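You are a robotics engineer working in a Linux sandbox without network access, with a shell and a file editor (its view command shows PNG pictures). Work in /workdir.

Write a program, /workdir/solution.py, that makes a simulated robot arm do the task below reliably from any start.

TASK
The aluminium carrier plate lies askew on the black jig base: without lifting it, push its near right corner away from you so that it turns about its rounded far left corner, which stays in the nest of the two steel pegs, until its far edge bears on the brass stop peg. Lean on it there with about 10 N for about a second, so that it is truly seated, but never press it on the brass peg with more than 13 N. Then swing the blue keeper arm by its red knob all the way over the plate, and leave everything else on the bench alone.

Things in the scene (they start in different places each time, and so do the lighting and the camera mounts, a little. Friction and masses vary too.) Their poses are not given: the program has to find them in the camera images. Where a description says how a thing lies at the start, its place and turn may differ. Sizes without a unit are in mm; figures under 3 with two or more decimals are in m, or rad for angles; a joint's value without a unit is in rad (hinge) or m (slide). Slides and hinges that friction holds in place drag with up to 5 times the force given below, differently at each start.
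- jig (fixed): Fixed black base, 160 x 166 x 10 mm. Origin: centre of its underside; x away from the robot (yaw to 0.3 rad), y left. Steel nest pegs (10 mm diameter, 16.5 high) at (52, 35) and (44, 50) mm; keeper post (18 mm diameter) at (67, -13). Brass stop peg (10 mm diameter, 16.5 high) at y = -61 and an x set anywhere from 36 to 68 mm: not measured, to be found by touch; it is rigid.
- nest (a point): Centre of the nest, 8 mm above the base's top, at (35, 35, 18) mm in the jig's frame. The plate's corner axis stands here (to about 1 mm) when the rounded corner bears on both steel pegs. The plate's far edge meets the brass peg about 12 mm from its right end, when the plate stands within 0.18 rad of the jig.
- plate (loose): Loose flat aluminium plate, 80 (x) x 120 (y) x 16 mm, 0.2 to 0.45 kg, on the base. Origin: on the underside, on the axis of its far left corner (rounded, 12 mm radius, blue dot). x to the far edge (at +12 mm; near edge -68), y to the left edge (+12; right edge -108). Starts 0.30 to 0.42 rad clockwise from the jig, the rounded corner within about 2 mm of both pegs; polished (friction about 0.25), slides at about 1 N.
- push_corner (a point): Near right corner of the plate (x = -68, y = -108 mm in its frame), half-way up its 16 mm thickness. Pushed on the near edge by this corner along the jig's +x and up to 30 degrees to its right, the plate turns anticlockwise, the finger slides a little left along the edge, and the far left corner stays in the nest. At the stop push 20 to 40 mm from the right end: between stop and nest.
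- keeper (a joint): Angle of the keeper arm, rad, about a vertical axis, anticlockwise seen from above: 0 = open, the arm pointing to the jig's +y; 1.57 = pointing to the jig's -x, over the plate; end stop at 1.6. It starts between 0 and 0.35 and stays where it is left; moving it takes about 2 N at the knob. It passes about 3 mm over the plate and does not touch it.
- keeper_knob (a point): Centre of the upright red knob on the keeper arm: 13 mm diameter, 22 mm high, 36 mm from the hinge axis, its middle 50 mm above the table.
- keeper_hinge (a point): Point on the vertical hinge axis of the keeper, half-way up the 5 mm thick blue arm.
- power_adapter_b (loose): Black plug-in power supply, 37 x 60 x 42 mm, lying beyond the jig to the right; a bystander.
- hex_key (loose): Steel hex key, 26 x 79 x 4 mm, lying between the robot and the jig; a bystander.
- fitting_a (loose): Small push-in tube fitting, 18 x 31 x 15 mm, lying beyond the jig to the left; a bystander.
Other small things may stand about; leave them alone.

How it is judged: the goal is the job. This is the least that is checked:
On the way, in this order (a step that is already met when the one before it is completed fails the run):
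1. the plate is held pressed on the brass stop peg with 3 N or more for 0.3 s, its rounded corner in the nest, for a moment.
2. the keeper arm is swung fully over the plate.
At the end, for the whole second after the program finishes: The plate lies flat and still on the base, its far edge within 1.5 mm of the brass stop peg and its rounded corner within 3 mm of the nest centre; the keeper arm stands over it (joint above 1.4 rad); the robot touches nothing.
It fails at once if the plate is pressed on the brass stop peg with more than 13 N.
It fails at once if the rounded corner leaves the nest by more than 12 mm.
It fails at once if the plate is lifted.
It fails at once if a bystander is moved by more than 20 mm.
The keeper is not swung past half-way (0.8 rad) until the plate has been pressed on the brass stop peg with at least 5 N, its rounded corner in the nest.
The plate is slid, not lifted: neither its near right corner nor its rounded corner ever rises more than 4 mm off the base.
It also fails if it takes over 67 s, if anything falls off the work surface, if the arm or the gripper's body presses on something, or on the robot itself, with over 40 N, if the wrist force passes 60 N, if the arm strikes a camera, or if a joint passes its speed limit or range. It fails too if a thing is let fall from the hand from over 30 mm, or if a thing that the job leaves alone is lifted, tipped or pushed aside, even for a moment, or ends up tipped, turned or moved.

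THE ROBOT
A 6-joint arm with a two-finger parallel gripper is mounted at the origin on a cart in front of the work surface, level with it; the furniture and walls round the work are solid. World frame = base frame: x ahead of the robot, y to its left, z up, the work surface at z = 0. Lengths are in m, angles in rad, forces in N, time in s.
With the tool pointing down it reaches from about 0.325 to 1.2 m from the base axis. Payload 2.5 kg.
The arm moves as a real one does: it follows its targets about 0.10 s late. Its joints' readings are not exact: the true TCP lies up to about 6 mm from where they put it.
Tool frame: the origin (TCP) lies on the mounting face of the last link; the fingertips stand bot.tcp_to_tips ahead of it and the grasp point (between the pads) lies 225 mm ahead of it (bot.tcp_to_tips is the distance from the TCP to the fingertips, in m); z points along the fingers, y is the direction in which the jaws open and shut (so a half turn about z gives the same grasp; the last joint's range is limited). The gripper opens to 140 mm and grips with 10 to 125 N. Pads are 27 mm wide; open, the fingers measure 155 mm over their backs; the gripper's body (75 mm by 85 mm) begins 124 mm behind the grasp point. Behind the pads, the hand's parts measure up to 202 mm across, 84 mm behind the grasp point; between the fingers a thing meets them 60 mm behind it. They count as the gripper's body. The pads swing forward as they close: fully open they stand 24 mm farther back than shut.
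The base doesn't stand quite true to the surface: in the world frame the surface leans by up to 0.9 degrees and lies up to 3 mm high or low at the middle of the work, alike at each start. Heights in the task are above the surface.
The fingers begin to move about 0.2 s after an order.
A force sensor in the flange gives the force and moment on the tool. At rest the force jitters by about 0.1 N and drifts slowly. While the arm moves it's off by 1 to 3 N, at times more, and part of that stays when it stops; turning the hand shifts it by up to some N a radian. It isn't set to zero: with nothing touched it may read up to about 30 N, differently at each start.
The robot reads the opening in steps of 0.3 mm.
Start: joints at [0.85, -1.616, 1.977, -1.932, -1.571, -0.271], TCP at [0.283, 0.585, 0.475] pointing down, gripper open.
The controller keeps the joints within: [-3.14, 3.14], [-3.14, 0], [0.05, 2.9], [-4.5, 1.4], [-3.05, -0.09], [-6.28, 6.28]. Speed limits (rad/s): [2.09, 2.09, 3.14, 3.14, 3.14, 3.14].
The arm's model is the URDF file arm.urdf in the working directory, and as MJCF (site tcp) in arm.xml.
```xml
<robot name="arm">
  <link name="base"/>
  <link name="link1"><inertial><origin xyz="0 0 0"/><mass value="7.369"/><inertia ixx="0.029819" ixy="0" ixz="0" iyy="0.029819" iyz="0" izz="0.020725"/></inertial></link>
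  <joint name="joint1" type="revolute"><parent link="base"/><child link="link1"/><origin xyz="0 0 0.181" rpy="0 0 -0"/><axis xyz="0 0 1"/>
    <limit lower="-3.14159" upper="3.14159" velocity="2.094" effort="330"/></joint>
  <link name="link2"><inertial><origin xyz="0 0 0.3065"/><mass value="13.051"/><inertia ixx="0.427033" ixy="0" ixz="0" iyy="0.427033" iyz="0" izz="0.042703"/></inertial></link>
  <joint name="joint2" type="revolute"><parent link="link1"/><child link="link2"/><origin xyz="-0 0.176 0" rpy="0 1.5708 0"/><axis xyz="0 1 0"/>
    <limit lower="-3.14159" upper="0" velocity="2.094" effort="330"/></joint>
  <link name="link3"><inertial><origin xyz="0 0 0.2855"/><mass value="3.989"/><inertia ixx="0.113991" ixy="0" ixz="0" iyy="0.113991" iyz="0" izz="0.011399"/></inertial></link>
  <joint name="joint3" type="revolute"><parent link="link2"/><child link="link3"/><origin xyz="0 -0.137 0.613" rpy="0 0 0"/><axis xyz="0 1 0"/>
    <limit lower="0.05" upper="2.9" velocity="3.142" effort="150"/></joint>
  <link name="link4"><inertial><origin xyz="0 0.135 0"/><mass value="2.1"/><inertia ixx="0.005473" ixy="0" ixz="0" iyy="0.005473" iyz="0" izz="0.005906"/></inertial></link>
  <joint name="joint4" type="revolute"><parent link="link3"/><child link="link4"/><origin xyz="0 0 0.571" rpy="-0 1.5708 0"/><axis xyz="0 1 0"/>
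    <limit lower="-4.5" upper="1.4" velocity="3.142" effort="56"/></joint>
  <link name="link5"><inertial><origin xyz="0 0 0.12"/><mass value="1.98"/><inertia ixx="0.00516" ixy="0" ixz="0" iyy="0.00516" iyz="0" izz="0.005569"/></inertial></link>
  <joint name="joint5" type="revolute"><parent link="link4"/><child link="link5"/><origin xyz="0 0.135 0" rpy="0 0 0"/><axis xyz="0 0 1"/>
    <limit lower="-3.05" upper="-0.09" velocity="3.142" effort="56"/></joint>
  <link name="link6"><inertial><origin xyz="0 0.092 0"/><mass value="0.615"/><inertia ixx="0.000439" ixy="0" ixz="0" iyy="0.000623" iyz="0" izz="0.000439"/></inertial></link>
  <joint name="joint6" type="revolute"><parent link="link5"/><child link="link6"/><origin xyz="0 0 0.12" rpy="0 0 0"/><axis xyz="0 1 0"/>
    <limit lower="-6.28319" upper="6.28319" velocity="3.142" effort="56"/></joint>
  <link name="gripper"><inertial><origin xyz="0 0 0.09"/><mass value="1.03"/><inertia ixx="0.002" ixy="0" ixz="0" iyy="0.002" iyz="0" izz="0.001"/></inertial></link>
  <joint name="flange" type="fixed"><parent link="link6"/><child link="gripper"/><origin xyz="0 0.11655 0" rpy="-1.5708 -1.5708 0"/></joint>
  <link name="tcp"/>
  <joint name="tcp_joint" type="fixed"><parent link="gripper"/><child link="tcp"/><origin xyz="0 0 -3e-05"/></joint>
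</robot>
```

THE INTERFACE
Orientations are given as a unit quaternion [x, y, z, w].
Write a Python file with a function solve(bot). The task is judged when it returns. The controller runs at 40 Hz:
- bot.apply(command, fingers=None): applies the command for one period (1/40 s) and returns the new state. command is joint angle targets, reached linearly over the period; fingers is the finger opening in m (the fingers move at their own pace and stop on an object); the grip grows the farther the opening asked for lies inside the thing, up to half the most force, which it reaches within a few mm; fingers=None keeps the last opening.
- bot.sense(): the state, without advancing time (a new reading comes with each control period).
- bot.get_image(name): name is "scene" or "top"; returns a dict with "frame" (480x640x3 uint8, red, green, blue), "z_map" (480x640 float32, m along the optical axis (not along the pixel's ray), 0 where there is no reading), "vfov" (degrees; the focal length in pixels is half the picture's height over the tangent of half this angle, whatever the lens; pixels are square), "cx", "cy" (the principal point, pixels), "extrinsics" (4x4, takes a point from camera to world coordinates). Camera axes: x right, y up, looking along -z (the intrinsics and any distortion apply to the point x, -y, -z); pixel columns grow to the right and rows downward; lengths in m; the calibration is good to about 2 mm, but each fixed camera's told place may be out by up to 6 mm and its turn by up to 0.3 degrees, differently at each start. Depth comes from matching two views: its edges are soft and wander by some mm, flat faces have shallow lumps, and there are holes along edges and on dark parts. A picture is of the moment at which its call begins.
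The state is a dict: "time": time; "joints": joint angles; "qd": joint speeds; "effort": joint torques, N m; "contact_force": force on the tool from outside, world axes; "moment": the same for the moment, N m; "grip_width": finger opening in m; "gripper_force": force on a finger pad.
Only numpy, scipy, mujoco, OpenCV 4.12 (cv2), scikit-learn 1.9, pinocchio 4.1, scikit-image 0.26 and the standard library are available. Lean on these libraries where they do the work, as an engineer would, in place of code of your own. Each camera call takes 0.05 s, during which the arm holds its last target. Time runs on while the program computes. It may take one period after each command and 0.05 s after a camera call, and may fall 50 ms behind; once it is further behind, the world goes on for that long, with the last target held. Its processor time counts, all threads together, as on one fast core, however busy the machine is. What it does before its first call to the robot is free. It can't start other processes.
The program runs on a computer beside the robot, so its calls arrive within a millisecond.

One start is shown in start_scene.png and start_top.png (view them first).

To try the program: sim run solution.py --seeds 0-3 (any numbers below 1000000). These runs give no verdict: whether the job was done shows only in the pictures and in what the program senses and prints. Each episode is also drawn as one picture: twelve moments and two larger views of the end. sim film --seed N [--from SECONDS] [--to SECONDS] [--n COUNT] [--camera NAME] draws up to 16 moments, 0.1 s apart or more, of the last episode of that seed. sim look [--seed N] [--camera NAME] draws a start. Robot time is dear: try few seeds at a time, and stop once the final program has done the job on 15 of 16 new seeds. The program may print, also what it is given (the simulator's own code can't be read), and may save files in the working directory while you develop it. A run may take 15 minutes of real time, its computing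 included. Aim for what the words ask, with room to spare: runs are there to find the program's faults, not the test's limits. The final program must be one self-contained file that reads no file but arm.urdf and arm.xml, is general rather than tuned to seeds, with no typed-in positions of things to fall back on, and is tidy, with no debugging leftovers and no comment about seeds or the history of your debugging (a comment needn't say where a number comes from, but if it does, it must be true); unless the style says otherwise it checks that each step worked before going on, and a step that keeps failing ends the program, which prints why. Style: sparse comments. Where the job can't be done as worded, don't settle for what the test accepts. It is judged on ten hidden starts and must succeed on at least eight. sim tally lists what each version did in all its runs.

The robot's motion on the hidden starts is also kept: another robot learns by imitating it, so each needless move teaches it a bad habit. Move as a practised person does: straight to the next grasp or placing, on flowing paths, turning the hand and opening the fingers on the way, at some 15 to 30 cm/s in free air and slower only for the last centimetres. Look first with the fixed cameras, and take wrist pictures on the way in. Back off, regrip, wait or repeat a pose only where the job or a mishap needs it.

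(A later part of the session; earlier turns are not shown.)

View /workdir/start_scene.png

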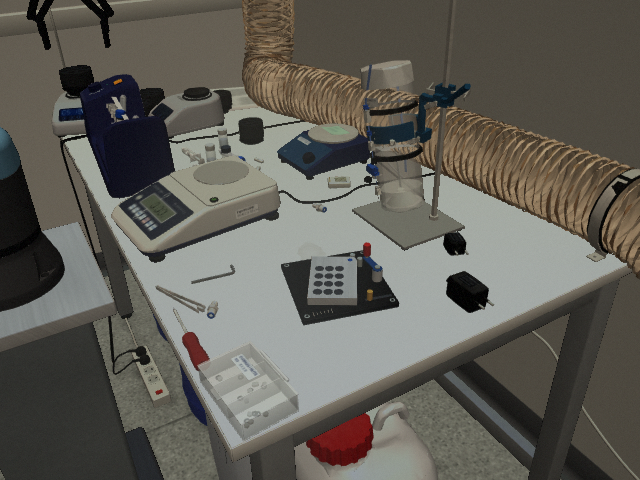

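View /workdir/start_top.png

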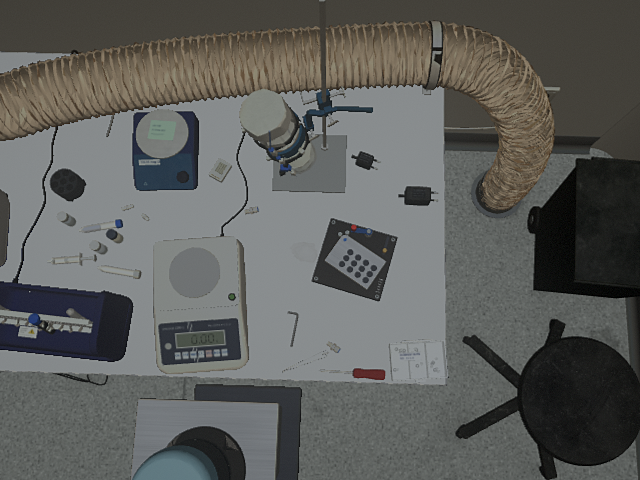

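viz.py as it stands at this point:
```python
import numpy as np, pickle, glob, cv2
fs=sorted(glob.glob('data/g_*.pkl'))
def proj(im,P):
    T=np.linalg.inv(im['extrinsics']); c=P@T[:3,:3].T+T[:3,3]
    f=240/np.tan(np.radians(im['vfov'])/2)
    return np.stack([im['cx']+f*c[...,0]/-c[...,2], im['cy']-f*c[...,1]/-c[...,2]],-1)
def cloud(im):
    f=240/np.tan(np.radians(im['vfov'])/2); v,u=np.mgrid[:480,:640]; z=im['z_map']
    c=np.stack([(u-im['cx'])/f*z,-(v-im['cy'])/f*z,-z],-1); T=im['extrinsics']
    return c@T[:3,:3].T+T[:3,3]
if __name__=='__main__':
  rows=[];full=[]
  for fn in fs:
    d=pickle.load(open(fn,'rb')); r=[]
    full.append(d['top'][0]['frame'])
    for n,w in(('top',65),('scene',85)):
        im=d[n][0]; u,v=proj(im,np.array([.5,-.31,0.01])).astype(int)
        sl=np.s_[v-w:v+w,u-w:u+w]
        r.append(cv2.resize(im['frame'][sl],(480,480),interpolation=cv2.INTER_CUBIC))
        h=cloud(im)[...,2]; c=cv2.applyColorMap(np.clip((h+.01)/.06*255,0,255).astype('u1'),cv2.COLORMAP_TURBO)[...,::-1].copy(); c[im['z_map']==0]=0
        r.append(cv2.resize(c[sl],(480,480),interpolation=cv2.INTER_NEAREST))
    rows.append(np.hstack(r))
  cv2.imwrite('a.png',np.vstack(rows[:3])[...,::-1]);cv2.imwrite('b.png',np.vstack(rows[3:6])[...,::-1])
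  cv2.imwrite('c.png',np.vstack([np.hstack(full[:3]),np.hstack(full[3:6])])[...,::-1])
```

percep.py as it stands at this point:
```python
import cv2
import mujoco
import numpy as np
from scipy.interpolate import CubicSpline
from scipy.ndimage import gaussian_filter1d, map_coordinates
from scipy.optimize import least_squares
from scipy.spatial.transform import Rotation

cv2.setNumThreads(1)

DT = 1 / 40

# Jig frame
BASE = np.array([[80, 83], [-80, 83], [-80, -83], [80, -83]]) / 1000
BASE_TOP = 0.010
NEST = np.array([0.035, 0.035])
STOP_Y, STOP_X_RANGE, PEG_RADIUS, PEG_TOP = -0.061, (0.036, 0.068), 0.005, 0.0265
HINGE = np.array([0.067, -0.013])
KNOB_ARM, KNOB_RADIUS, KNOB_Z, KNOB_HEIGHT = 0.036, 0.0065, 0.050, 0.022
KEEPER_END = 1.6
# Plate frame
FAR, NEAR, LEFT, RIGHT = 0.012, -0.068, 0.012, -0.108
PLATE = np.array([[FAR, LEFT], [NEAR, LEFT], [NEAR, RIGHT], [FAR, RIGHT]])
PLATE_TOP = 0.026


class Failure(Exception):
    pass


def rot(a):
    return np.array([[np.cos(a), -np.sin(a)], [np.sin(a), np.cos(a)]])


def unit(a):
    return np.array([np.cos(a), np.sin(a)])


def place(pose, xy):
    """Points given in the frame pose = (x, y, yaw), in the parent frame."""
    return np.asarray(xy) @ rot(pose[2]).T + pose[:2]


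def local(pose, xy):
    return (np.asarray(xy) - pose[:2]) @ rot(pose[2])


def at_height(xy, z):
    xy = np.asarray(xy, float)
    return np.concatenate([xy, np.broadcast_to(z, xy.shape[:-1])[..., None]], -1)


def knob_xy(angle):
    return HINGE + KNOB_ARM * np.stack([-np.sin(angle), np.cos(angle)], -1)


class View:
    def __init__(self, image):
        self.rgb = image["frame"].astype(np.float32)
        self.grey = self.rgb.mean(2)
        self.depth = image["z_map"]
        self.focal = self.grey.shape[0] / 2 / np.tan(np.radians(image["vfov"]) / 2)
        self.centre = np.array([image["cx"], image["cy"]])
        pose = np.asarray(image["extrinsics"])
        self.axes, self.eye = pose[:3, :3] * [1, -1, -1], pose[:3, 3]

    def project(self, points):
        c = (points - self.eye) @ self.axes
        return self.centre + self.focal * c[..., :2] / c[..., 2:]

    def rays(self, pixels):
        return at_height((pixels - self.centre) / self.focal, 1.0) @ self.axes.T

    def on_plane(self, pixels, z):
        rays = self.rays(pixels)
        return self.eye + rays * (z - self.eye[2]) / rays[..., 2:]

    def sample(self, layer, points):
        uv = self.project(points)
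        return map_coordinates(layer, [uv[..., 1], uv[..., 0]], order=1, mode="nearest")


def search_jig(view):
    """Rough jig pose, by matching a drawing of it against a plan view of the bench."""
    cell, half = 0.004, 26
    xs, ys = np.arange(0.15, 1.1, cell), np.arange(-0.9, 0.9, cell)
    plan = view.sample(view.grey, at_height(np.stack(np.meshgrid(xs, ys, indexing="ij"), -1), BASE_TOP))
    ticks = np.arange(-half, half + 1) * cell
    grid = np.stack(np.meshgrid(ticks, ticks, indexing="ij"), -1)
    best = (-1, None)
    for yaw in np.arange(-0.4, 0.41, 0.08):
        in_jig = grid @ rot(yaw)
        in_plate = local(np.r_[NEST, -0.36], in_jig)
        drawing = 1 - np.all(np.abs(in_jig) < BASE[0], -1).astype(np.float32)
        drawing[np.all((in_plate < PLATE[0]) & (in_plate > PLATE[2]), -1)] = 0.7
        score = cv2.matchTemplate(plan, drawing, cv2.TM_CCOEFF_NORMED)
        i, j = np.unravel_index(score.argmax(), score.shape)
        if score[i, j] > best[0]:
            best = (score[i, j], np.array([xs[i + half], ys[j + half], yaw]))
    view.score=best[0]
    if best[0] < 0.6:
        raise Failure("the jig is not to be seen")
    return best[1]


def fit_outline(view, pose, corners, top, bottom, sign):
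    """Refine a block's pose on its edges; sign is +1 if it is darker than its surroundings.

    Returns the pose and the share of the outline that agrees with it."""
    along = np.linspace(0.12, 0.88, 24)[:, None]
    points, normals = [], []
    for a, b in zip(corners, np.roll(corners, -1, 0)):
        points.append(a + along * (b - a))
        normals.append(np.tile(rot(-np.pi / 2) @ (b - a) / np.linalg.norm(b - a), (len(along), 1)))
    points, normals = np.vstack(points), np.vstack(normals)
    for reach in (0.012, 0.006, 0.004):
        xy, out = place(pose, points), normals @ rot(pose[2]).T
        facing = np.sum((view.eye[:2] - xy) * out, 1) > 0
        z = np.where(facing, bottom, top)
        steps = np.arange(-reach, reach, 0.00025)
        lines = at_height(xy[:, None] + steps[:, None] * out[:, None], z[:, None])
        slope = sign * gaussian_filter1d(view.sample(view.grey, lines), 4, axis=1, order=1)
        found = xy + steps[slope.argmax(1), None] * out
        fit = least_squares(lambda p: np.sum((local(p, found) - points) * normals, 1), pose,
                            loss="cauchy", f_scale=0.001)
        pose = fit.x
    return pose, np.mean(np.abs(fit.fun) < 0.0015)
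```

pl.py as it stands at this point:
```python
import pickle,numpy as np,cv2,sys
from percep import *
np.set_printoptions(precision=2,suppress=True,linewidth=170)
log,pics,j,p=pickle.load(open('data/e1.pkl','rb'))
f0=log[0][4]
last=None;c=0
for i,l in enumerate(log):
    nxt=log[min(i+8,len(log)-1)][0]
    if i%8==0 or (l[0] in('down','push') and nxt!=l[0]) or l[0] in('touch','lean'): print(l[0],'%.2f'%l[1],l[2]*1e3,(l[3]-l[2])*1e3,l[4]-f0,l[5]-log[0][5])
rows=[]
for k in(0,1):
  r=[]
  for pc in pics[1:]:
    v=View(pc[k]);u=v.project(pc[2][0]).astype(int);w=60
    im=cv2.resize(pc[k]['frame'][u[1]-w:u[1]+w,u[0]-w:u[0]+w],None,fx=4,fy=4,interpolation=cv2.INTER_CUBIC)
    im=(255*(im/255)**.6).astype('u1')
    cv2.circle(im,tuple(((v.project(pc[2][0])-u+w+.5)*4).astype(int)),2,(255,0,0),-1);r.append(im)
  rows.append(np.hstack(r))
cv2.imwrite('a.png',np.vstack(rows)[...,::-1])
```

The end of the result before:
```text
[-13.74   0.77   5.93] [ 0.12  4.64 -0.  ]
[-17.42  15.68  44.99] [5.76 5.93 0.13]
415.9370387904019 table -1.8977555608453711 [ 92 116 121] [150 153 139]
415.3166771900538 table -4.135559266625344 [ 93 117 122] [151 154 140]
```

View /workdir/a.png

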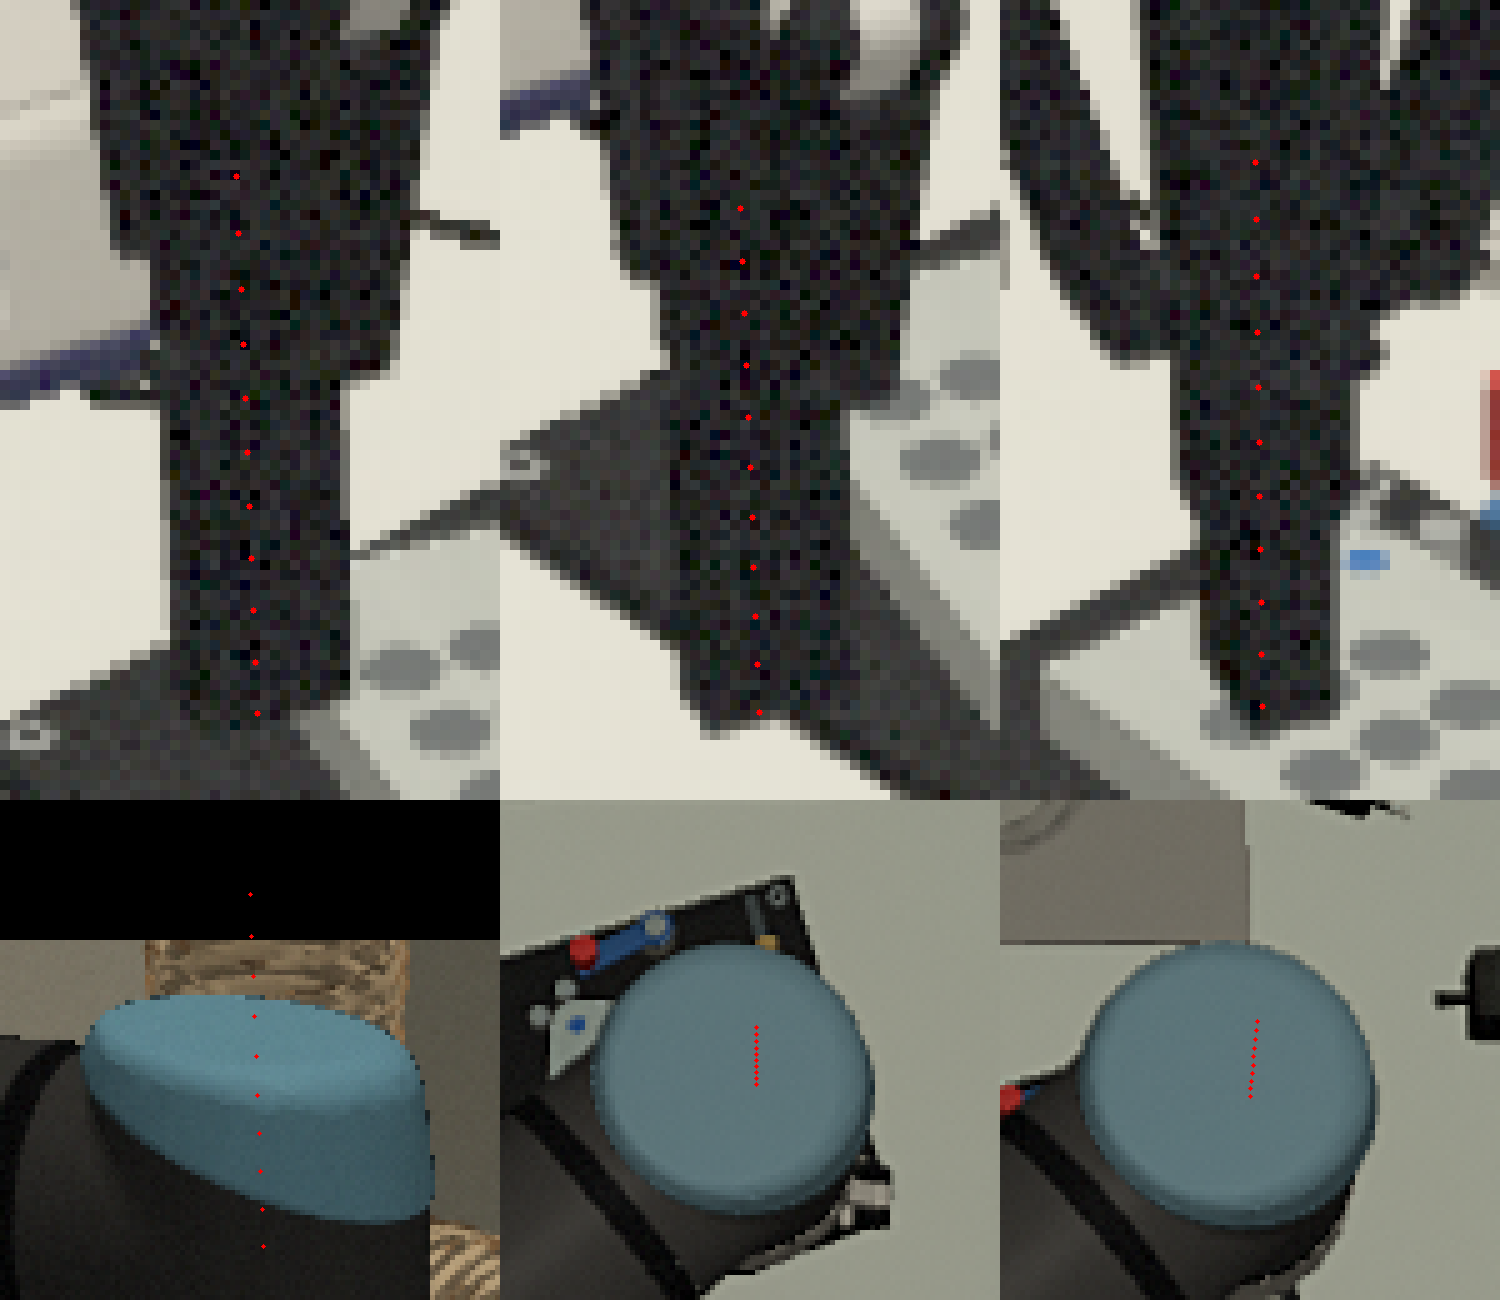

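```bash
cd /workdir; cat > solution.py <<'E'
"""Seat the carrier plate on the jig's brass stop, then swing the keeper over it.

Both jobs are done with the narrow side of the shut fingers. A pose is the fingertips'
(x, y, z, yaw), yaw being the heading of the tool's x axis.
"""
from collections import deque

import cv2
import mujoco
import numpy as np
from scipy.interpolate import BPoly
from scipy.ndimage import gaussian_filter1d, map_coordinates
from scipy.optimize import least_squares
from scipy.spatial import cKDTree
from scipy.spatial.transform import Rotation

cv2.setNumThreads(1)

# Jig frame
BASE = np.array([[80, 83], [-80, 83], [-80, -83], [80, -83]]) / 1000
BASE_TOP = 0.010
NEST = np.array([0.035, 0.035])
STOP_Y, STOP_X_RANGE, PEG_RADIUS, PEG_Z = -0.061, (0.032, 0.072), 0.005, 0.018
HINGE = np.array([0.067, -0.013])
KNOB_ARM, KNOB_RADIUS, KNOB_Z, KNOB_TOP = 0.036, 0.0065, 0.050, 0.061
KEEPER_END = 1.6

# Plate frame
FAR, NEAR, LEFT, RIGHT = 0.012, -0.068, 0.012, -0.108
PLATE = np.array([[FAR, LEFT], [NEAR, LEFT], [NEAR, RIGHT], [FAR, RIGHT]])
PLATE_TOP, PLATE_ASKEW = 0.026, -0.36

# Robot
DT = 1 / 40
TIP_HALF = np.array([0.0135, 0.0065])  # the shut fingertips, along tool x and y
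CAP_HEIGHT, CAP_RADIUS = 0.403, 0.045  # the wrist's blue cap, on the tool axis above the tips
SENSOR_LEVER = 0.35  # moment per newton of side force at the tips

# Technique
PUSH_Z, PUSH_HEADING, PUSH_INSET = 0.017, np.radians(-25), 0.029
LEAN_FORCE, LEAN_TIME = 10.5, 1.0
SWING_Z, SWING_TILT = 0.045, 0.1
FORCE_GAIN = 0.00035  # m/s per N
ACCELERATION = 0.6
ATTEMPTS = 3


class Failure(Exception):
    pass


def rot(a):
    return np.array([[np.cos(a), -np.sin(a)], [np.sin(a), np.cos(a)]])


def unit(a):
    return np.stack([np.cos(a), np.sin(a)], -1)


def place(frame, xy):
    """Points given in frame = (x, y, yaw), expressed in its parent."""
    return np.asarray(xy) @ rot(frame[2]).T + frame[:2]


def local(frame, xy):
    return (np.asarray(xy) - frame[:2]) @ rot(frame[2])


def extend(xy, *more):
    """Append coordinates to one point or many."""
    xy = np.asarray(xy, float)
    return np.concatenate([xy] + [np.broadcast_to(m, xy.shape[:-1])[..., None] for m in more], -1)


def knob_xy(angle):
    return HINGE + KNOB_ARM * unit(angle + np.pi / 2)


def plate_angle(xy, plate_x):
    """Angle of the nested plate at which the jig point xy has the plate coordinate plate_x."""
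    x, y = np.moveaxis(xy - NEST, -1, 0)
    return np.arctan2(y, x) + np.arccos(plate_x / np.hypot(x, y))


# ---------------------------------------------------------------- vision

class View:
    def __init__(self, bot, name):
        image = bot.get_image(name)
        self.rgb = image["frame"].astype(np.float32)
        self.grey = cv2.cvtColor(self.rgb, cv2.COLOR_RGB2GRAY)
        self.depth = image["z_map"]
        self.focal = self.grey.shape[0] / 2 / np.tan(np.radians(image["vfov"]) / 2)
        self.centre = np.array([image["cx"], image["cy"]])
        mount = np.asarray(image["extrinsics"])
        self.axes, self.eye = mount[:3, :3] * [1, -1, -1], mount[:3, 3]

    def project(self, points):
        c = (points - self.eye) @ self.axes
        return self.centre + self.focal * c[..., :2] / c[..., 2:]

    def rays(self, pixels):
        return extend((pixels - self.centre) / self.focal, 1.0) @ self.axes.T

    def sample(self, layer, points):
        uv = self.project(points)
        return map_coordinates(layer, [uv[..., 1], uv[..., 0]], order=1, mode="nearest")

    def window(self, points, margin):
        """Corner pixel and slices of the part of the picture round some points."""
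        uv = self.project(points)
        low = np.maximum(uv.min(0) - margin, 0).astype(int)
        high = (uv.max(0) + margin).astype(int)
        return low, np.s_[low[1]:high[1], low[0]:high[0]]

    def cloud(self):
        depth = cv2.medianBlur(self.depth, 5)[::3, ::3]
        v, u = np.nonzero(depth)
        return self.eye + self.rays(3 * np.c_[u, v]) * depth[v, u, None]


def search_jig(view):
    """Rough jig frame, by matching a drawing of it against a plan view of the bench."""
    cell, half = 0.004, 26
    xs, ys = np.arange(0.15, 1.0, cell), np.arange(-0.8, 0.8, cell)
    plan = view.sample(view.grey, extend(np.stack(np.meshgrid(xs, ys, indexing="ij"), -1), BASE_TOP))
    ticks = np.arange(-half, half + 1) * cell
    grid = np.stack(np.meshgrid(ticks, ticks, indexing="ij"), -1)
    best, frame = 0.6, None
    for yaw in np.linspace(-0.32, 0.32, 9):
        in_jig = grid @ rot(yaw)
        in_plate = local(np.r_[NEST, PLATE_ASKEW], in_jig)
        drawing = 1 - np.all(np.abs(in_jig) < BASE[0], -1).astype(np.float32)
        drawing[np.all((in_plate < PLATE[0]) & (in_plate > PLATE[2]), -1)] = 0.7
        score = cv2.matchTemplate(plan, drawing, cv2.TM_CCOEFF_NORMED)
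        i, j = np.unravel_index(score.argmax(), score.shape)
        if score[i, j] > best:
            best, frame = score[i, j], np.array([xs[i + half], ys[j + half], yaw])
    if frame is None:
        raise Failure("the jig is not to be seen")
    return frame


def fit_outline(view, frame, corners, far_z, facing_z, sign, reaches):
    """Refine a block's frame on its edges; sign is +1 if it is darker than its surroundings.

    Returns the frame and the share of the outline that agrees with it."""
    along = np.linspace(0.12, 0.88, 20)[:, None]
    sides = list(zip(corners, np.roll(corners, -1, 0)))
    points = np.vstack([a + along * (b - a) for a, b in sides])
    normals = np.repeat([rot(-np.pi / 2) @ (b - a) / np.linalg.norm(b - a) for a, b in sides], len(along), 0)
    for reach in reaches:
        xy, out = place(frame, points), normals @ rot(frame[2]).T
        z = np.where(np.sum((view.eye[:2] - xy) * out, 1) > 0, facing_z, far_z)
        steps = np.arange(-reach, reach, 0.00025)
        lines = extend(xy[:, None] + steps[:, None] * out[:, None], z[:, None])
        slope = sign * gaussian_filter1d(view.sample(view.grey, lines), 4, axis=1, order=1)
        found = xy + steps[slope.argmax(1), None] * out
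        fit = least_squares(lambda f: np.sum((local(f, found) - points) * normals, 1), frame,
                            loss="cauchy", f_scale=0.001, x_scale=[1, 1, 15], xtol=1e-4)
        frame = fit.x
    return frame, np.mean(np.abs(fit.fun) < 0.0015)


def fit_base(view, guess):
    jig, agreement = fit_outline(view, guess, BASE, BASE_TOP, 0.0, 1, (0.02, 0.01, 0.005, 0.004))
    if agreement < 0.4:
        raise Failure("the jig's outline does not fit the picture")
    return jig


def fit_plate(view, jig, angle, reaches):
    """The plate's frame within the jig's, starting from the nest at the given angle."""
    guess = np.r_[place(jig, NEST), jig[2] + angle]
    plate, agreement = fit_outline(view, guess, PLATE, PLATE_TOP, PLATE_TOP, -1, reaches)
    if agreement < 0.4:
        raise Failure("the plate's outline does not fit the picture")
    return np.r_[local(jig, plate[:2]), plate[2] - jig[2]]


def find_on_track(view, track, tint, what):
    """Index of the point of a track at which a coloured part is seen."""
    corner, part = view.window(track, 12)
    strength = tint(*np.moveaxis(view.rgb[part], -1, 0))
    peak = cv2.blur(strength, (3, 3)).max()
    count, _, stats, centres = cv2.connectedComponentsWithStats((strength > 0.4 * peak).astype(np.uint8))
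    if peak > 8 and count > 1:
        seen = corner + centres[1 + stats[1:, cv2.CC_STAT_AREA].argmax()]
        miss = np.linalg.norm(view.project(track) - seen, axis=1)
        if miss.min() < 3:
            return miss.argmin()
    raise Failure(f"the {what} is not to be seen")


def find_keeper(view, jig):
    angles = np.arange(-0.2, 1.8, 0.005)
    track = extend(place(jig, knob_xy(angles)), KNOB_Z)
    return angles[find_on_track(view, track, lambda r, g, b: r - 2 * np.maximum(g, b), "red knob")]


def find_stop(view, jig):
    spots = extend(np.arange(*STOP_X_RANGE, 0.0002)[:, None], STOP_Y)
    track = extend(place(jig, spots), PEG_Z)
    return spots[find_on_track(view, track, lambda r, g, b: np.minimum(r, 1.5 * g) - 1.8 * b, "brass peg")]


def find_cap(view, expected):
    """Where the picture puts the wrist's cap, or None."""
    corner, part = view.window(expected[None], 60)
    red, _, blue = np.moveaxis(view.rgb[part], -1, 0)
    blueness = np.zeros_like(view.grey)
    blueness[part] = (blue - red) / (blue + red + 20)
    spokes, radii = unit(np.linspace(0, 2 * np.pi, 72, endpoint=False)), np.arange(0.022, 0.07, 0.0004)
    profiles = view.sample(blueness, extend(expected[:2] + spokes[:, None] * radii[:, None], expected[2]))
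    rim = expected[:2] + spokes * radii[gaussian_filter1d(profiles, 3, axis=1, order=1).argmin(1), None]
    fit = least_squares(lambda c: np.linalg.norm(rim - c[:2], axis=1) - c[2], np.r_[expected[:2], CAP_RADIUS],
                        loss="cauchy", f_scale=0.0015, xtol=1e-4)
    if np.mean(np.abs(fit.fun) < 0.002) < 0.5 or abs(fit.x[2] - CAP_RADIUS) > 0.004:
        return None
    return np.r_[fit.x[:2], expected[2]]


def find_tips(view, empty, expected, axes):
    """Where the picture puts the black fingertips, or None; empty is a view without the hand."""
    zoom, rim = 4, 3
    corner, part = view.window(expected[None], 36)
    now, before = view.grey[part], empty.grey[part]
    covered = np.clip((np.abs(now - before) - now) / np.maximum(before, 40), -1, 1)
    covered = cv2.resize(covered, None, fx=zoom, fy=zoom, interpolation=cv2.INTER_LINEAR)
    block = [(x * TIP_HALF[0], y * TIP_HALF[1], z) for x in (-1, 1) for y in (-1, 1) for z in (0, -0.04)]
    outline = (view.project(expected + np.array(block) @ axes.T) - corner + 0.5) * zoom - 0.5
    low = np.array([outline[:, 0].min() - rim * zoom, outline[:, 1].max() - 14 * zoom]).astype(int)
    size = (outline.max(0) + rim * zoom).astype(int) - low
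    drawing = np.zeros(size[::-1], np.uint8)
    cv2.fillConvexPoly(drawing, cv2.convexHull(np.round(outline - low).astype(np.int32)), 1)
    score = cv2.matchTemplate(covered, 2 * drawing.astype(np.float32) - 1, cv2.TM_CCORR) / drawing.size
    _, best, _, at = cv2.minMaxLoc(score)
    if best < 0.45:
        return None
    ray = view.rays(view.project(expected) + (np.array(at) - low) / zoom)
    return view.eye + ray * ((expected - view.eye) @ ray) / (ray @ ray)


class Bench:
    """What the fixed cameras show before the arm moves."""

    def __init__(self, bot):
        self.bot = bot
        self.top, self.scene = View(bot, "top"), View(bot, "scene")
        self.jig_in_top = fit_base(self.top, search_jig(self.top))
        self.jig_in_scene = fit_base(self.scene, self.jig_in_top)
        self.jig = (self.jig_in_top + self.jig_in_scene) / 2
        self.plate = fit_plate(self.top, self.jig_in_top, PLATE_ASKEW, (0.012, 0.006, 0.004))
        self.keeper = find_keeper(self.top, self.jig_in_top)
        self.stop = find_stop(self.top, self.jig_in_top)
        self.stop_angle = plate_angle(self.stop, FAR + PEG_RADIUS)

    def pose(self, xy, z, yaw):
        return extend(place(self.jig, xy), z, self.jig[2] + yaw)

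    def cap_error(self, arm):
        tips, axes = arm.measured()
        cap = tips - CAP_HEIGHT * axes[:, 2]
        seen = find_cap(View(self.bot, "top"), cap)
        return None if seen is None else cap - seen

    def tip_error(self, arm):
        tips, axes = arm.measured()
        seen = find_tips(View(self.bot, "scene"), self.scene, tips, axes)
        return None if seen is None else tips - seen

    def trim(self, cap_error, tip_error):
        """The jig's offset in the arm's own coordinates.

        Each camera is shifted to agree with the arm; their sight lines to the jig are then crossed."""
        rows, sums = [], []
        for view, jig, error, weight in ((self.top, self.jig_in_top, cap_error, 1),
                                         (self.scene, self.jig_in_scene, tip_error, 2)):
            centre = extend(jig[:2], BASE_TOP)
            ray = (centre - view.eye) / np.linalg.norm(centre - view.eye)
            rows.append(weight * (np.eye(3) - np.outer(ray, ray)))
            sums.append(rows[-1] @ (centre + error))
        return np.linalg.lstsq(np.vstack(rows), np.hstack(sums), rcond=None)[0] - extend(self.jig[:2], BASE_TOP)

    def plate_seated(self):
        self.plate = fit_plate(View(self.bot, "scene"), self.jig_in_scene, self.stop_angle, (0.006, 0.003))
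        gap = local(self.plate, self.stop)[0] - FAR - PEG_RADIUS
        return gap < 0.002 and np.linalg.norm(self.plate[:2] - NEST) < 0.003

    def keeper_shut(self):
        self.keeper = find_keeper(View(self.bot, "scene"), self.jig_in_scene)
        return self.keeper > KEEPER_END - 0.12


# ---------------------------------------------------------------- motion

class Arm:
    def __init__(self, bot):
        self.bot = bot
        self.model = mujoco.MjModel.from_xml_path("arm.xml")
        self.data = mujoco.MjData(self.model)
        self.state = bot.sense()
        self.q = np.array(self.state["joints"])
        tips, axes = self.forward(self.q)
        self.pose = np.r_[tips, np.arctan2(axes[1, 0], axes[0, 0])]
        # Offset (x, y, z) and tilt about world y, added to every pose and eased in.
        self.trim = np.zeros(4)
        self.eased = np.zeros((2, 4))
        self.recent = deque(maxlen=6)
        self.zero = np.zeros(6)

    def forward(self, q):
        self.data.qpos[:] = q
        mujoco.mj_kinematics(self.model, self.data)
        axes = self.data.site_xmat[0].reshape(3, 3).copy()
        return self.data.site_xpos[0] + self.bot.tcp_to_tips * axes[:, 2], axes

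    def measured(self):
        return self.forward(self.bot.sense()["joints"])

    def step(self, pose):
        self.pose = np.array(pose)
        self.eased[0] += 0.18 * (self.trim - self.eased[0])
        self.eased[1] += 0.18 * (self.eased[0] - self.eased[1])
        goal = Rotation.from_euler("xzy", [np.pi, pose[3], self.eased[1, 3]]).as_matrix()
        jac = np.zeros((6, 6))
        for _ in range(3):
            tips, axes = self.forward(self.q)
            mujoco.mj_comPos(self.model, self.data)
            mujoco.mj_jac(self.model, self.data, jac[:3], jac[3:], tips, self.model.site_bodyid[0])
            error = np.r_[pose[:3] + self.eased[1, :3] - tips, Rotation.from_matrix(goal @ axes.T).as_rotvec()]
            self.q = self.q + np.linalg.solve(jac, error)
        self.state = self.bot.apply(self.q, 0.0)
        self.recent.append(np.r_[self.state["contact_force"], self.state["moment"]])

    def tare(self):
        self.zero = np.mean(self.recent, 0)

    def push(self):
        """Force the tips exert: ahead, to the left and up. The moment gives the steadier side force."""
        wrench = self.recent[-1] - self.zero
        side = np.array([wrench[4], -wrench[3]]) / SENSOR_LEVER
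        return np.r_[side @ rot(self.pose[3]), -wrench[2]]

    def nudge(self, ahead, left=0.0, up=0.0):
        """One period at the given speeds."""
        self.step(self.pose + DT * np.r_[rot(self.pose[3]) @ [ahead, left], up, 0])

    def ease_off(self):
        """Drop the lead that the targets have over the arm."""
        self.step(np.r_[self.measured()[0] - self.eased[1, :3], self.pose[3]])


def bezier(*controls):
    return BPoly(np.array(controls)[:, None], [0, 1])(np.linspace(0, 1, 200))


def timed(path, limit, start=0.0, end=0.0):
    """One pose per period along a path, within a speed limit (one value, or one per point)."""
    ds = np.maximum(np.linalg.norm(np.diff(path[:, :3], axis=0), axis=1), 1e-9)
    s = np.r_[0, np.cumsum(ds)]
    squared = np.broadcast_to(limit, s.shape) ** 2
    squared[[0, -1]] = start ** 2, end ** 2
    ramp = 2 * ACCELERATION * s
    squared = np.minimum.accumulate(squared - ramp) + ramp
    squared = np.minimum.accumulate((squared + ramp)[::-1])[::-1] - ramp
    speed = np.sqrt(np.maximum(squared, 1e-10))
    t = np.r_[0, np.cumsum(2 * ds / (speed[1:] + speed[:-1]))]
    ticks = np.linspace(0, t[-1], int(np.ceil(t[-1] / DT)) + 1)[1:]
    return np.stack([np.interp(ticks, t, column) for column in path.T], -1)


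def slowing(path, top, final, rate=2.5):
    """Speed limits that fall with the distance still to go."""
    left = np.r_[np.cumsum(np.linalg.norm(np.diff(path[::-1, :3], axis=0), axis=1))[::-1], 0]
    return np.minimum(top, final + rate * left)


def travel(arm, poses, guard=15.0):
    """Follow poses through free air."""
    for pose in poses:
        arm.step(pose)
        if len(arm.recent) == arm.recent.maxlen and np.linalg.norm((arm.recent[-1] - arm.recent[0])[:3]) > guard:
            arm.ease_off()
            raise Failure("the hand met something on its way")


# ---------------------------------------------------------------- the job

PUSH_SPEED, SWING_SPEED, CREEP_SPEED = 0.03, 0.05, 0.004


def push_path(bench):
    """Straight stroke from behind the plate's near right corner to a little short of the stop."""
    end = place(np.r_[NEST, bench.stop_angle], [NEAR, RIGHT + PUSH_INSET])
    way = unit(PUSH_HEADING)
    to_go = (local(bench.plate, end)[0] - NEAR) / (way @ unit(bench.plate[2]))
    contact = end - way * np.linspace(max(to_go, 0) + 0.007, 0.005, 100)[:, None]
    yaw = np.maximum(plate_angle(contact, NEAR), bench.plate[2])
    return bench.pose(contact - TIP_HALF[0] * unit(yaw), PUSH_Z, yaw)


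def way_in(arm, bench, goal):
    """One arc over the clutter that drops behind the plate and bends into the stroke."""
    back = np.r_[-0.008 * unit(bench.jig[2] + PUSH_HEADING), 0, 0]
    above = goal + back + [0, 0, 0.015, 0]
    ends = np.array([arm.pose[:2], above[:2]])
    radii = np.linalg.norm(ends, axis=1)
    middle = (ends / radii[:, None]).sum(0)
    middle *= radii.mean() / np.linalg.norm(middle)
    cloud = bench.top.cloud()
    cloud = cloud[cloud[:, 2] > 0.06]
    tree = cKDTree(cloud[:, :2])
    for height in np.arange(0.25, 0.6, 0.03):
        arc = bezier(arm.pose, np.r_[middle, height + 0.05, (arm.pose[3] + goal[3]) / 2],
                     np.r_[above[:2], height, goal[3]], above)
        near = tree.query_ball_point(arc[::4, :2], 0.07)
        if all(z > cloud[i, 2].max() + 0.04 for z, i in zip(arc[::4, 2], near) if i):
            return np.vstack([arc, bezier(above, goal + back, goal)[1:]])
    raise Failure("no clear way to the jig")


def approach(arm, bench):
    """Fly in, taking on the way the two pictures that tie the arm to the jig."""
    path = way_in(arm, bench, push_path(bench)[0])
    poses = timed(path, slowing(path, 0.28, PUSH_SPEED, 1.1), end=PUSH_SPEED)
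    first, second = (np.argmax(poses[:, 2] < z) for z in (0.125, 0.10))
    travel(arm, poses[:first])
    cap_error = bench.cap_error(arm)
    travel(arm, poses[first:second])
    tip_error = bench.tip_error(arm)
    for _ in range(ATTEMPTS):
        if cap_error is None or tip_error is None:
            travel(arm, [arm.pose + [0, 0, 0.002, 0] * np.array(k) for k in range(10)])
            cap_error, tip_error = bench.cap_error(arm), bench.tip_error(arm)
    if cap_error is None or tip_error is None:
        raise Failure("the cameras cannot find the hand")
    arm.trim[:3] = bench.trim(cap_error, tip_error)
    if np.linalg.norm(arm.trim[:3]) > 0.025:
        raise Failure("the cameras and the arm disagree on where the jig is")
    travel(arm, poses[second:])


def lean(arm):
    """Creep on until the stop is felt and lean on it. Returns whether the force was held."""
    start, held = arm.pose.copy(), 0.0
    for _ in range(int(8 / DT)):
        ahead, left, up = arm.push()
        loaded = ahead > 3
        arm.nudge(FORCE_GAIN * (LEAN_FORCE - ahead),
                  FORCE_GAIN * np.clip(0.7 - left, -4, 4) * loaded,
                  0.15 * FORCE_GAIN * np.clip(-1.5 - up, -4, 4) * loaded)
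        held += DT * (abs(ahead - LEAN_FORCE) < 1.2)
        if held >= LEAN_TIME or np.linalg.norm(arm.pose[:2] - start[:2]) > 0.014:
            break
    return held >= LEAN_TIME


def seat_plate(arm, bench):
    arm.tare()
    for _ in range(ATTEMPTS):
        path = push_path(bench)
        for pose in timed(path, slowing(path, PUSH_SPEED, CREEP_SPEED, 5), PUSH_SPEED, CREEP_SPEED):
            arm.step(pose)
            if arm.push()[0] > 5:
                arm.ease_off()
                break
        felt = lean(arm)
        if bench.plate_seated() and felt:
            return
        travel(arm, timed(bezier(arm.pose, push_path(bench)[0]), PUSH_SPEED), guard=25)
    raise Failure("the plate would not seat on the brass stop")


def behind_knob(bench, angle):
    """Pose in which the fingers would touch the knob with the keeper at the given angle."""
    return bench.pose(knob_xy(angle) + (KNOB_RADIUS + TIP_HALF[0]) * unit(angle), SWING_Z, angle)


def offset(pose, ahead, z):
    return np.r_[pose[:2] + ahead * unit(pose[3]), z, pose[3]]


def hop_to_knob(arm, bench):
    """Back off the plate, then over it and the knob, with the wrist leant clear of what stands beyond."""
    goal = offset(behind_knob(bench, bench.keeper), 0.007, SWING_Z)
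    clear = offset(arm.pose, -0.006, PUSH_Z + 0.006)
    leave = bezier(arm.pose, offset(arm.pose, -0.006, PUSH_Z), clear)
    arc = bezier(clear, offset(clear, 0, 0.10), offset(goal, 0, 0.11), offset(goal, 0.004, 0.085), goal)
    path = np.vstack([leave, arc[1:]])
    limit = slowing(path, 0.22, 0.02, 3.5)
    limit[:len(leave)] = 0.04
    poses = timed(path, limit, end=0.02)
    risen = np.argmax(poses[:, 2] > PLATE_TOP)
    travel(arm, poses[:risen], guard=25)
    arm.trim[3] = -SWING_TILT
    travel(arm, poses[risen:])


def swing(arm, bench, start):
    """Draw the knob round, then feel for the keeper's end stop."""
    slow_from = KEEPER_END - 0.1
    path = np.vstack([arm.pose, behind_knob(bench, np.linspace(min(start, slow_from - 0.1), slow_from, 200))])
    path = np.vstack([bezier(path[0], path[1]), path[2:]])
    limit = slowing(path, SWING_SPEED, CREEP_SPEED, 5)
    limit[:200] = 0.02
    drag = deque([0.0], maxlen=10)
    for pose in timed(path, limit, 0.02, CREEP_SPEED):
        arm.step(pose)
        drag.append(-arm.push()[0])
        if np.linalg.norm(arm.push()) > 25:
            arm.ease_off()
            return
    for angle in np.arange(slow_from, KEEPER_END + 0.15, 1.5 * CREEP_SPEED * DT / KNOB_ARM):
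        arm.step(behind_knob(bench, angle))
        if -arm.push()[0] > np.median(drag) + 3:
            return


def shut_keeper(arm, bench):
    hop_to_knob(arm, bench)
    arm.tare()
    for _ in range(ATTEMPTS):
        swing(arm, bench, bench.keeper)
        if bench.keeper_shut():
            return
        goal = offset(behind_knob(bench, bench.keeper), 0.007, SWING_Z)
        travel(arm, timed(bezier(arm.pose, offset(arm.pose, 0.008, SWING_Z), offset(arm.pose, 0, 0.11),
                                 offset(goal, 0, 0.11), goal), 0.08), guard=25)
    raise Failure("the keeper would not swing over the plate")


def withdraw(arm, ahead):
    away = offset(arm.pose, ahead, arm.pose[2])
    path = bezier(arm.pose, away, offset(away, 0, away[2] + 0.01), offset(away, 0, away[2] + 0.08))
    for pose in timed(path, 0.18):
        arm.step(pose)
    for _ in range(6):
        arm.step(arm.pose)


def solve(bot):
    arm = Arm(bot)
    try:
        bench = Bench(bot)
        approach(arm, bench)
        seat_plate(arm, bench)
        shut_keeper(arm, bench)
        withdraw(arm, 0.012)
        if not bench.keeper_shut():
            raise Failure("the keeper did not stay over the plate")
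        print("Plate seated, keeper shut.")
    except Failure as why:
        print(f"Stopped: {why}")
E
cat > mkdev.py <<'E'
import sys
src=open('solution.py').read()
src+='''
import pickle,time,sys as _s
TOUCH=%s
np.set_printoptions(precision=2,suppress=True,linewidth=170)
LOG=[];PICS=[];G={}
def wrap(o,n,f=lambda r,a:r):
    g=getattr(o,n) if not isinstance(o,dict) else o[n]
    def w(*a,**k):
        r=g(*a,**k); G.setdefault(n,[]).append(f(r,a)); return r
    if isinstance(o,dict): o[n]=w
    else: setattr(o,n,w)
for n in('cap_error','tip_error','trim'): wrap(Bench,n,lambda r,a:None if r is None else r*1e3)
wrap(Bench,'plate_seated',lambda r,a:(bool(r),(a[0].plate[:2]-NEST)*1e3,round((local(a[0].plate,a[0].stop)[0]-FAR-PEG_RADIUS)*1e3,2)))
wrap(Bench,'keeper_shut',lambda r,a:round(float(a[0].keeper),3))
_bi=Bench.__init__
def bi(s,b):
    _bi(s,b);G['b']=s;print('jig',s.jig*[1e3,1e3,1],'plate',s.plate*[1e3,1e3,1],'keeper %%.2f'%%s.keeper,'stop',s.stop*1e3,'%%.3f'%%s.stop_angle)
Bench.__init__=bi
_st=Arm.step
def st(s,p):
    _st(s,p);G['a']=s;f=_s._getframe(1)
    while f.f_code.co_name in('travel','nudge'):f=f.f_back
    LOG.append((f.f_code.co_name,s.state['time'],s.pose.copy(),s.forward(s.state['joints'])[0]-s.eased[1,:3],s.recent[-1]-s.zero,s.push(),s.state['qd']))
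Arm.step=st
class B:
    def __init__(s,b): s.b=b;s.tcp_to_tips=b.tcp_to_tips;s.apply=b.apply;s.sense=b.sense
    def get_image(s,n):
        q=s.b.sense();i=s.b.get_image(n);PICS.append((n,q,i));return i
_solve=solve
def solve(bot):
    _solve(B(bot));a,b=G.pop('a'),G.pop('b')
    print(G)
    L=[l for l in LOG if l[0]=='lean'];S=[l for l in LOG if l[0]=='swing']
    if L:
        c=next((l for l in L if l[5][0]>3.5),L[-1]);e=local(np.r_[NEST,b.stop_angle],local(b.jig,c[3][:2]))
        print('contact err %%.1f inset %%.1f'%%((e[0]+TIP_HALF[0]-NEAR)*1e3,(e[1]-RIGHT)*1e3),'lean',np.mean([l[5] for l in L[-20:]],0),'max %%.1f'%%max(l[5][0] for l in L),'F',np.mean([l[4][:2]@rot(l[2][3]) for l in L[-20:]],0),'slide max',np.abs([l[5] for l in LOG if l[0]=='seat_plate']).max(0),'t>9N %%.2f'%%(DT*sum(l[5][0]>9 for l in L)))
    if S: print('swing med',np.median([l[5] for l in S],0),'max',np.abs([l[5] for l in S]).max(0),'end angle %%.3f'%%(S[-1][2][3]-b.jig[2]),'t',LOG[-1][1])
    if TOUCH:
        g=b.pose([-.055,-.05],.0155,0.)
        a.trim[3]=0
        travel(a,timed(bezier(a.pose,offset(g,0,.14),offset(g,0,.1),g),.15))
        for _ in range(20):a.step(a.pose)
        a.tare()
        while a.push()[2]>-2.5 and a.pose[2]>.003:a.nudge(0,0,-.0025)
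        print('base touched at %%.1f'%%((a.measured()[0][2]-a.trim[2])*1e3))
        for _ in range(10):a.nudge(0,0,.03)
    pickle.dump((LOG,PICS,G),open('/workdir/data/r_%%d_%%d.pkl'%%(b.jig[0]*1e3,-b.jig[1]*1e3),'wb'))
'''%sys.argv[1]
open('dev.py','w').write(src)
E
cat > t3.py <<'E'
from solution import *
import viz,pickle,time
np.set_printoptions(precision=4,suppress=True,linewidth=150)
class Bot:
    tcp_to_tips=.2439
    def __init__(s,d):s.d=d
    def get_image(s,n):return s.d[n][0]
    def sense(s):return s.d['s']
for fn in viz.fs:
    bot=Bot(pickle.load(open(fn,'rb')));t=time.process_time();b=Bench(bot);a=Arm(bot)
    p=way_in(a,b,push_path(b)[0]);ps=timed(p,slowing(p,.28,.03,1.1),end=.03)
    print(b.jig,b.plate,b.keeper,find_keeper(b.scene,b.jig_in_scene),b.stop,find_stop(b.scene,b.jig_in_scene),fit_plate(b.scene,b.jig_in_scene,b.plate[2],(.006,.003)),'\n  ',p[:,2].max(),np.hypot(*p[:,:2].T).min(),len(ps)*DT,time.process_time()-t)
log,pics,j,p=pickle.load(open('data/e1.pkl','rb'))
V=lambda im:View(Bot({'x':[im]}),'x')
b=Bench(Bot({'top':[pics[0][0]],'scene':[pics[0][1]]}))
for pc in pics[1:]:
    t=time.process_time()
    tip,ax=pc[2];cap=tip-CAP_HEIGHT*ax[:,2];c=find_cap(V(pc[0]),cap);s=find_tips(V(pc[1]),b.scene,tip,ax)
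    print(c is not None and cap-c,s is not None and tip-s,c is not None and s is not None and b.trim(cap-c,tip-s),time.process_time()-t)
b.bot=Bot({'scene':[pics[4][1]]});t=time.process_time();print(b.plate_seated(),b.plate,b.stop_angle,time.process_time()-t)
E
sed -i 's/squared = np.broadcast_to(limit, s.shape) \*\* 2/squared = np.full(s.shape, limit) ** 2/' solution.py; python t3.py
```

```text
[ 0.528  -0.3317  0.0507] [ 0.0341  0.0346 -0.374 ] 0.17000000000000032 0.1450000000000003 [ 0.0398 -0.061 ] [ 0.0408 -0.061 ] [ 0.0324  0.0326 -0.372 ] 
   0.2599842019267884 0.4749064760482313 5.375 0.09601522099999982
[ 0.5063 -0.2185  0.2693] [ 0.0343  0.0343 -0.3306] 0.17500000000000032 0.19000000000000034 [ 0.0464 -0.061 ] [ 0.0462 -0.061 ] [ 0.033   0.0327 -0.3318] 
   0.25998275076810845 0.45655232141809465 5.050000000000001 0.07877175099999989
[ 0.4933 -0.2692 -0.2472] [ 0.0336  0.0342 -0.3546] 0.045000000000000207 0.05000000000000021 [ 0.0558 -0.061 ] [ 0.055 -0.061] [ 0.033   0.033  -0.3452] 
   0.2599792671552318 0.44091311557321394 5.050000000000001 0.07231677800000003
Traceback (most recent call last):
  File "/workdir/t3.py", line 12, in <module>
    print(b.jig,b.plate,b.keeper,find_keeper(b.scene,b.jig_in_scene),b.stop,find_stop(b.scene,b.jig_in_scene),fit_plate(b.scene,b.jig_in_scene,b.plate[2],(.006,.003)),'\n  ',p[:,2].max(),np.hypot(*p[:,:2].T).min(),len(ps)*DT,time.process_time()-t)
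                                 ~~~~~~~~~~~^^^^^^^^^^^^^^^^^^^^^^^^
  File "/workdir/solution.py", line 198, in find_keeper
    return angles[find_on_track(view, track, lambda r, g, b: r - 2 * np.maximum(g, b), "red knob")]
                  ~~~~~~~~~~~~~^^^^^^^^^^^^^^^^^^^^^^^^^^^^^^^^^^^^^^^^^^^^^^^^^^^^^^^^^^^^^^^^^^^
  File "/workdir/solution.py", line 192, in find_on_track
    raise Failure(f"the {what} is not to be seen")
solution.Failure: the red knob is not to be seen
```

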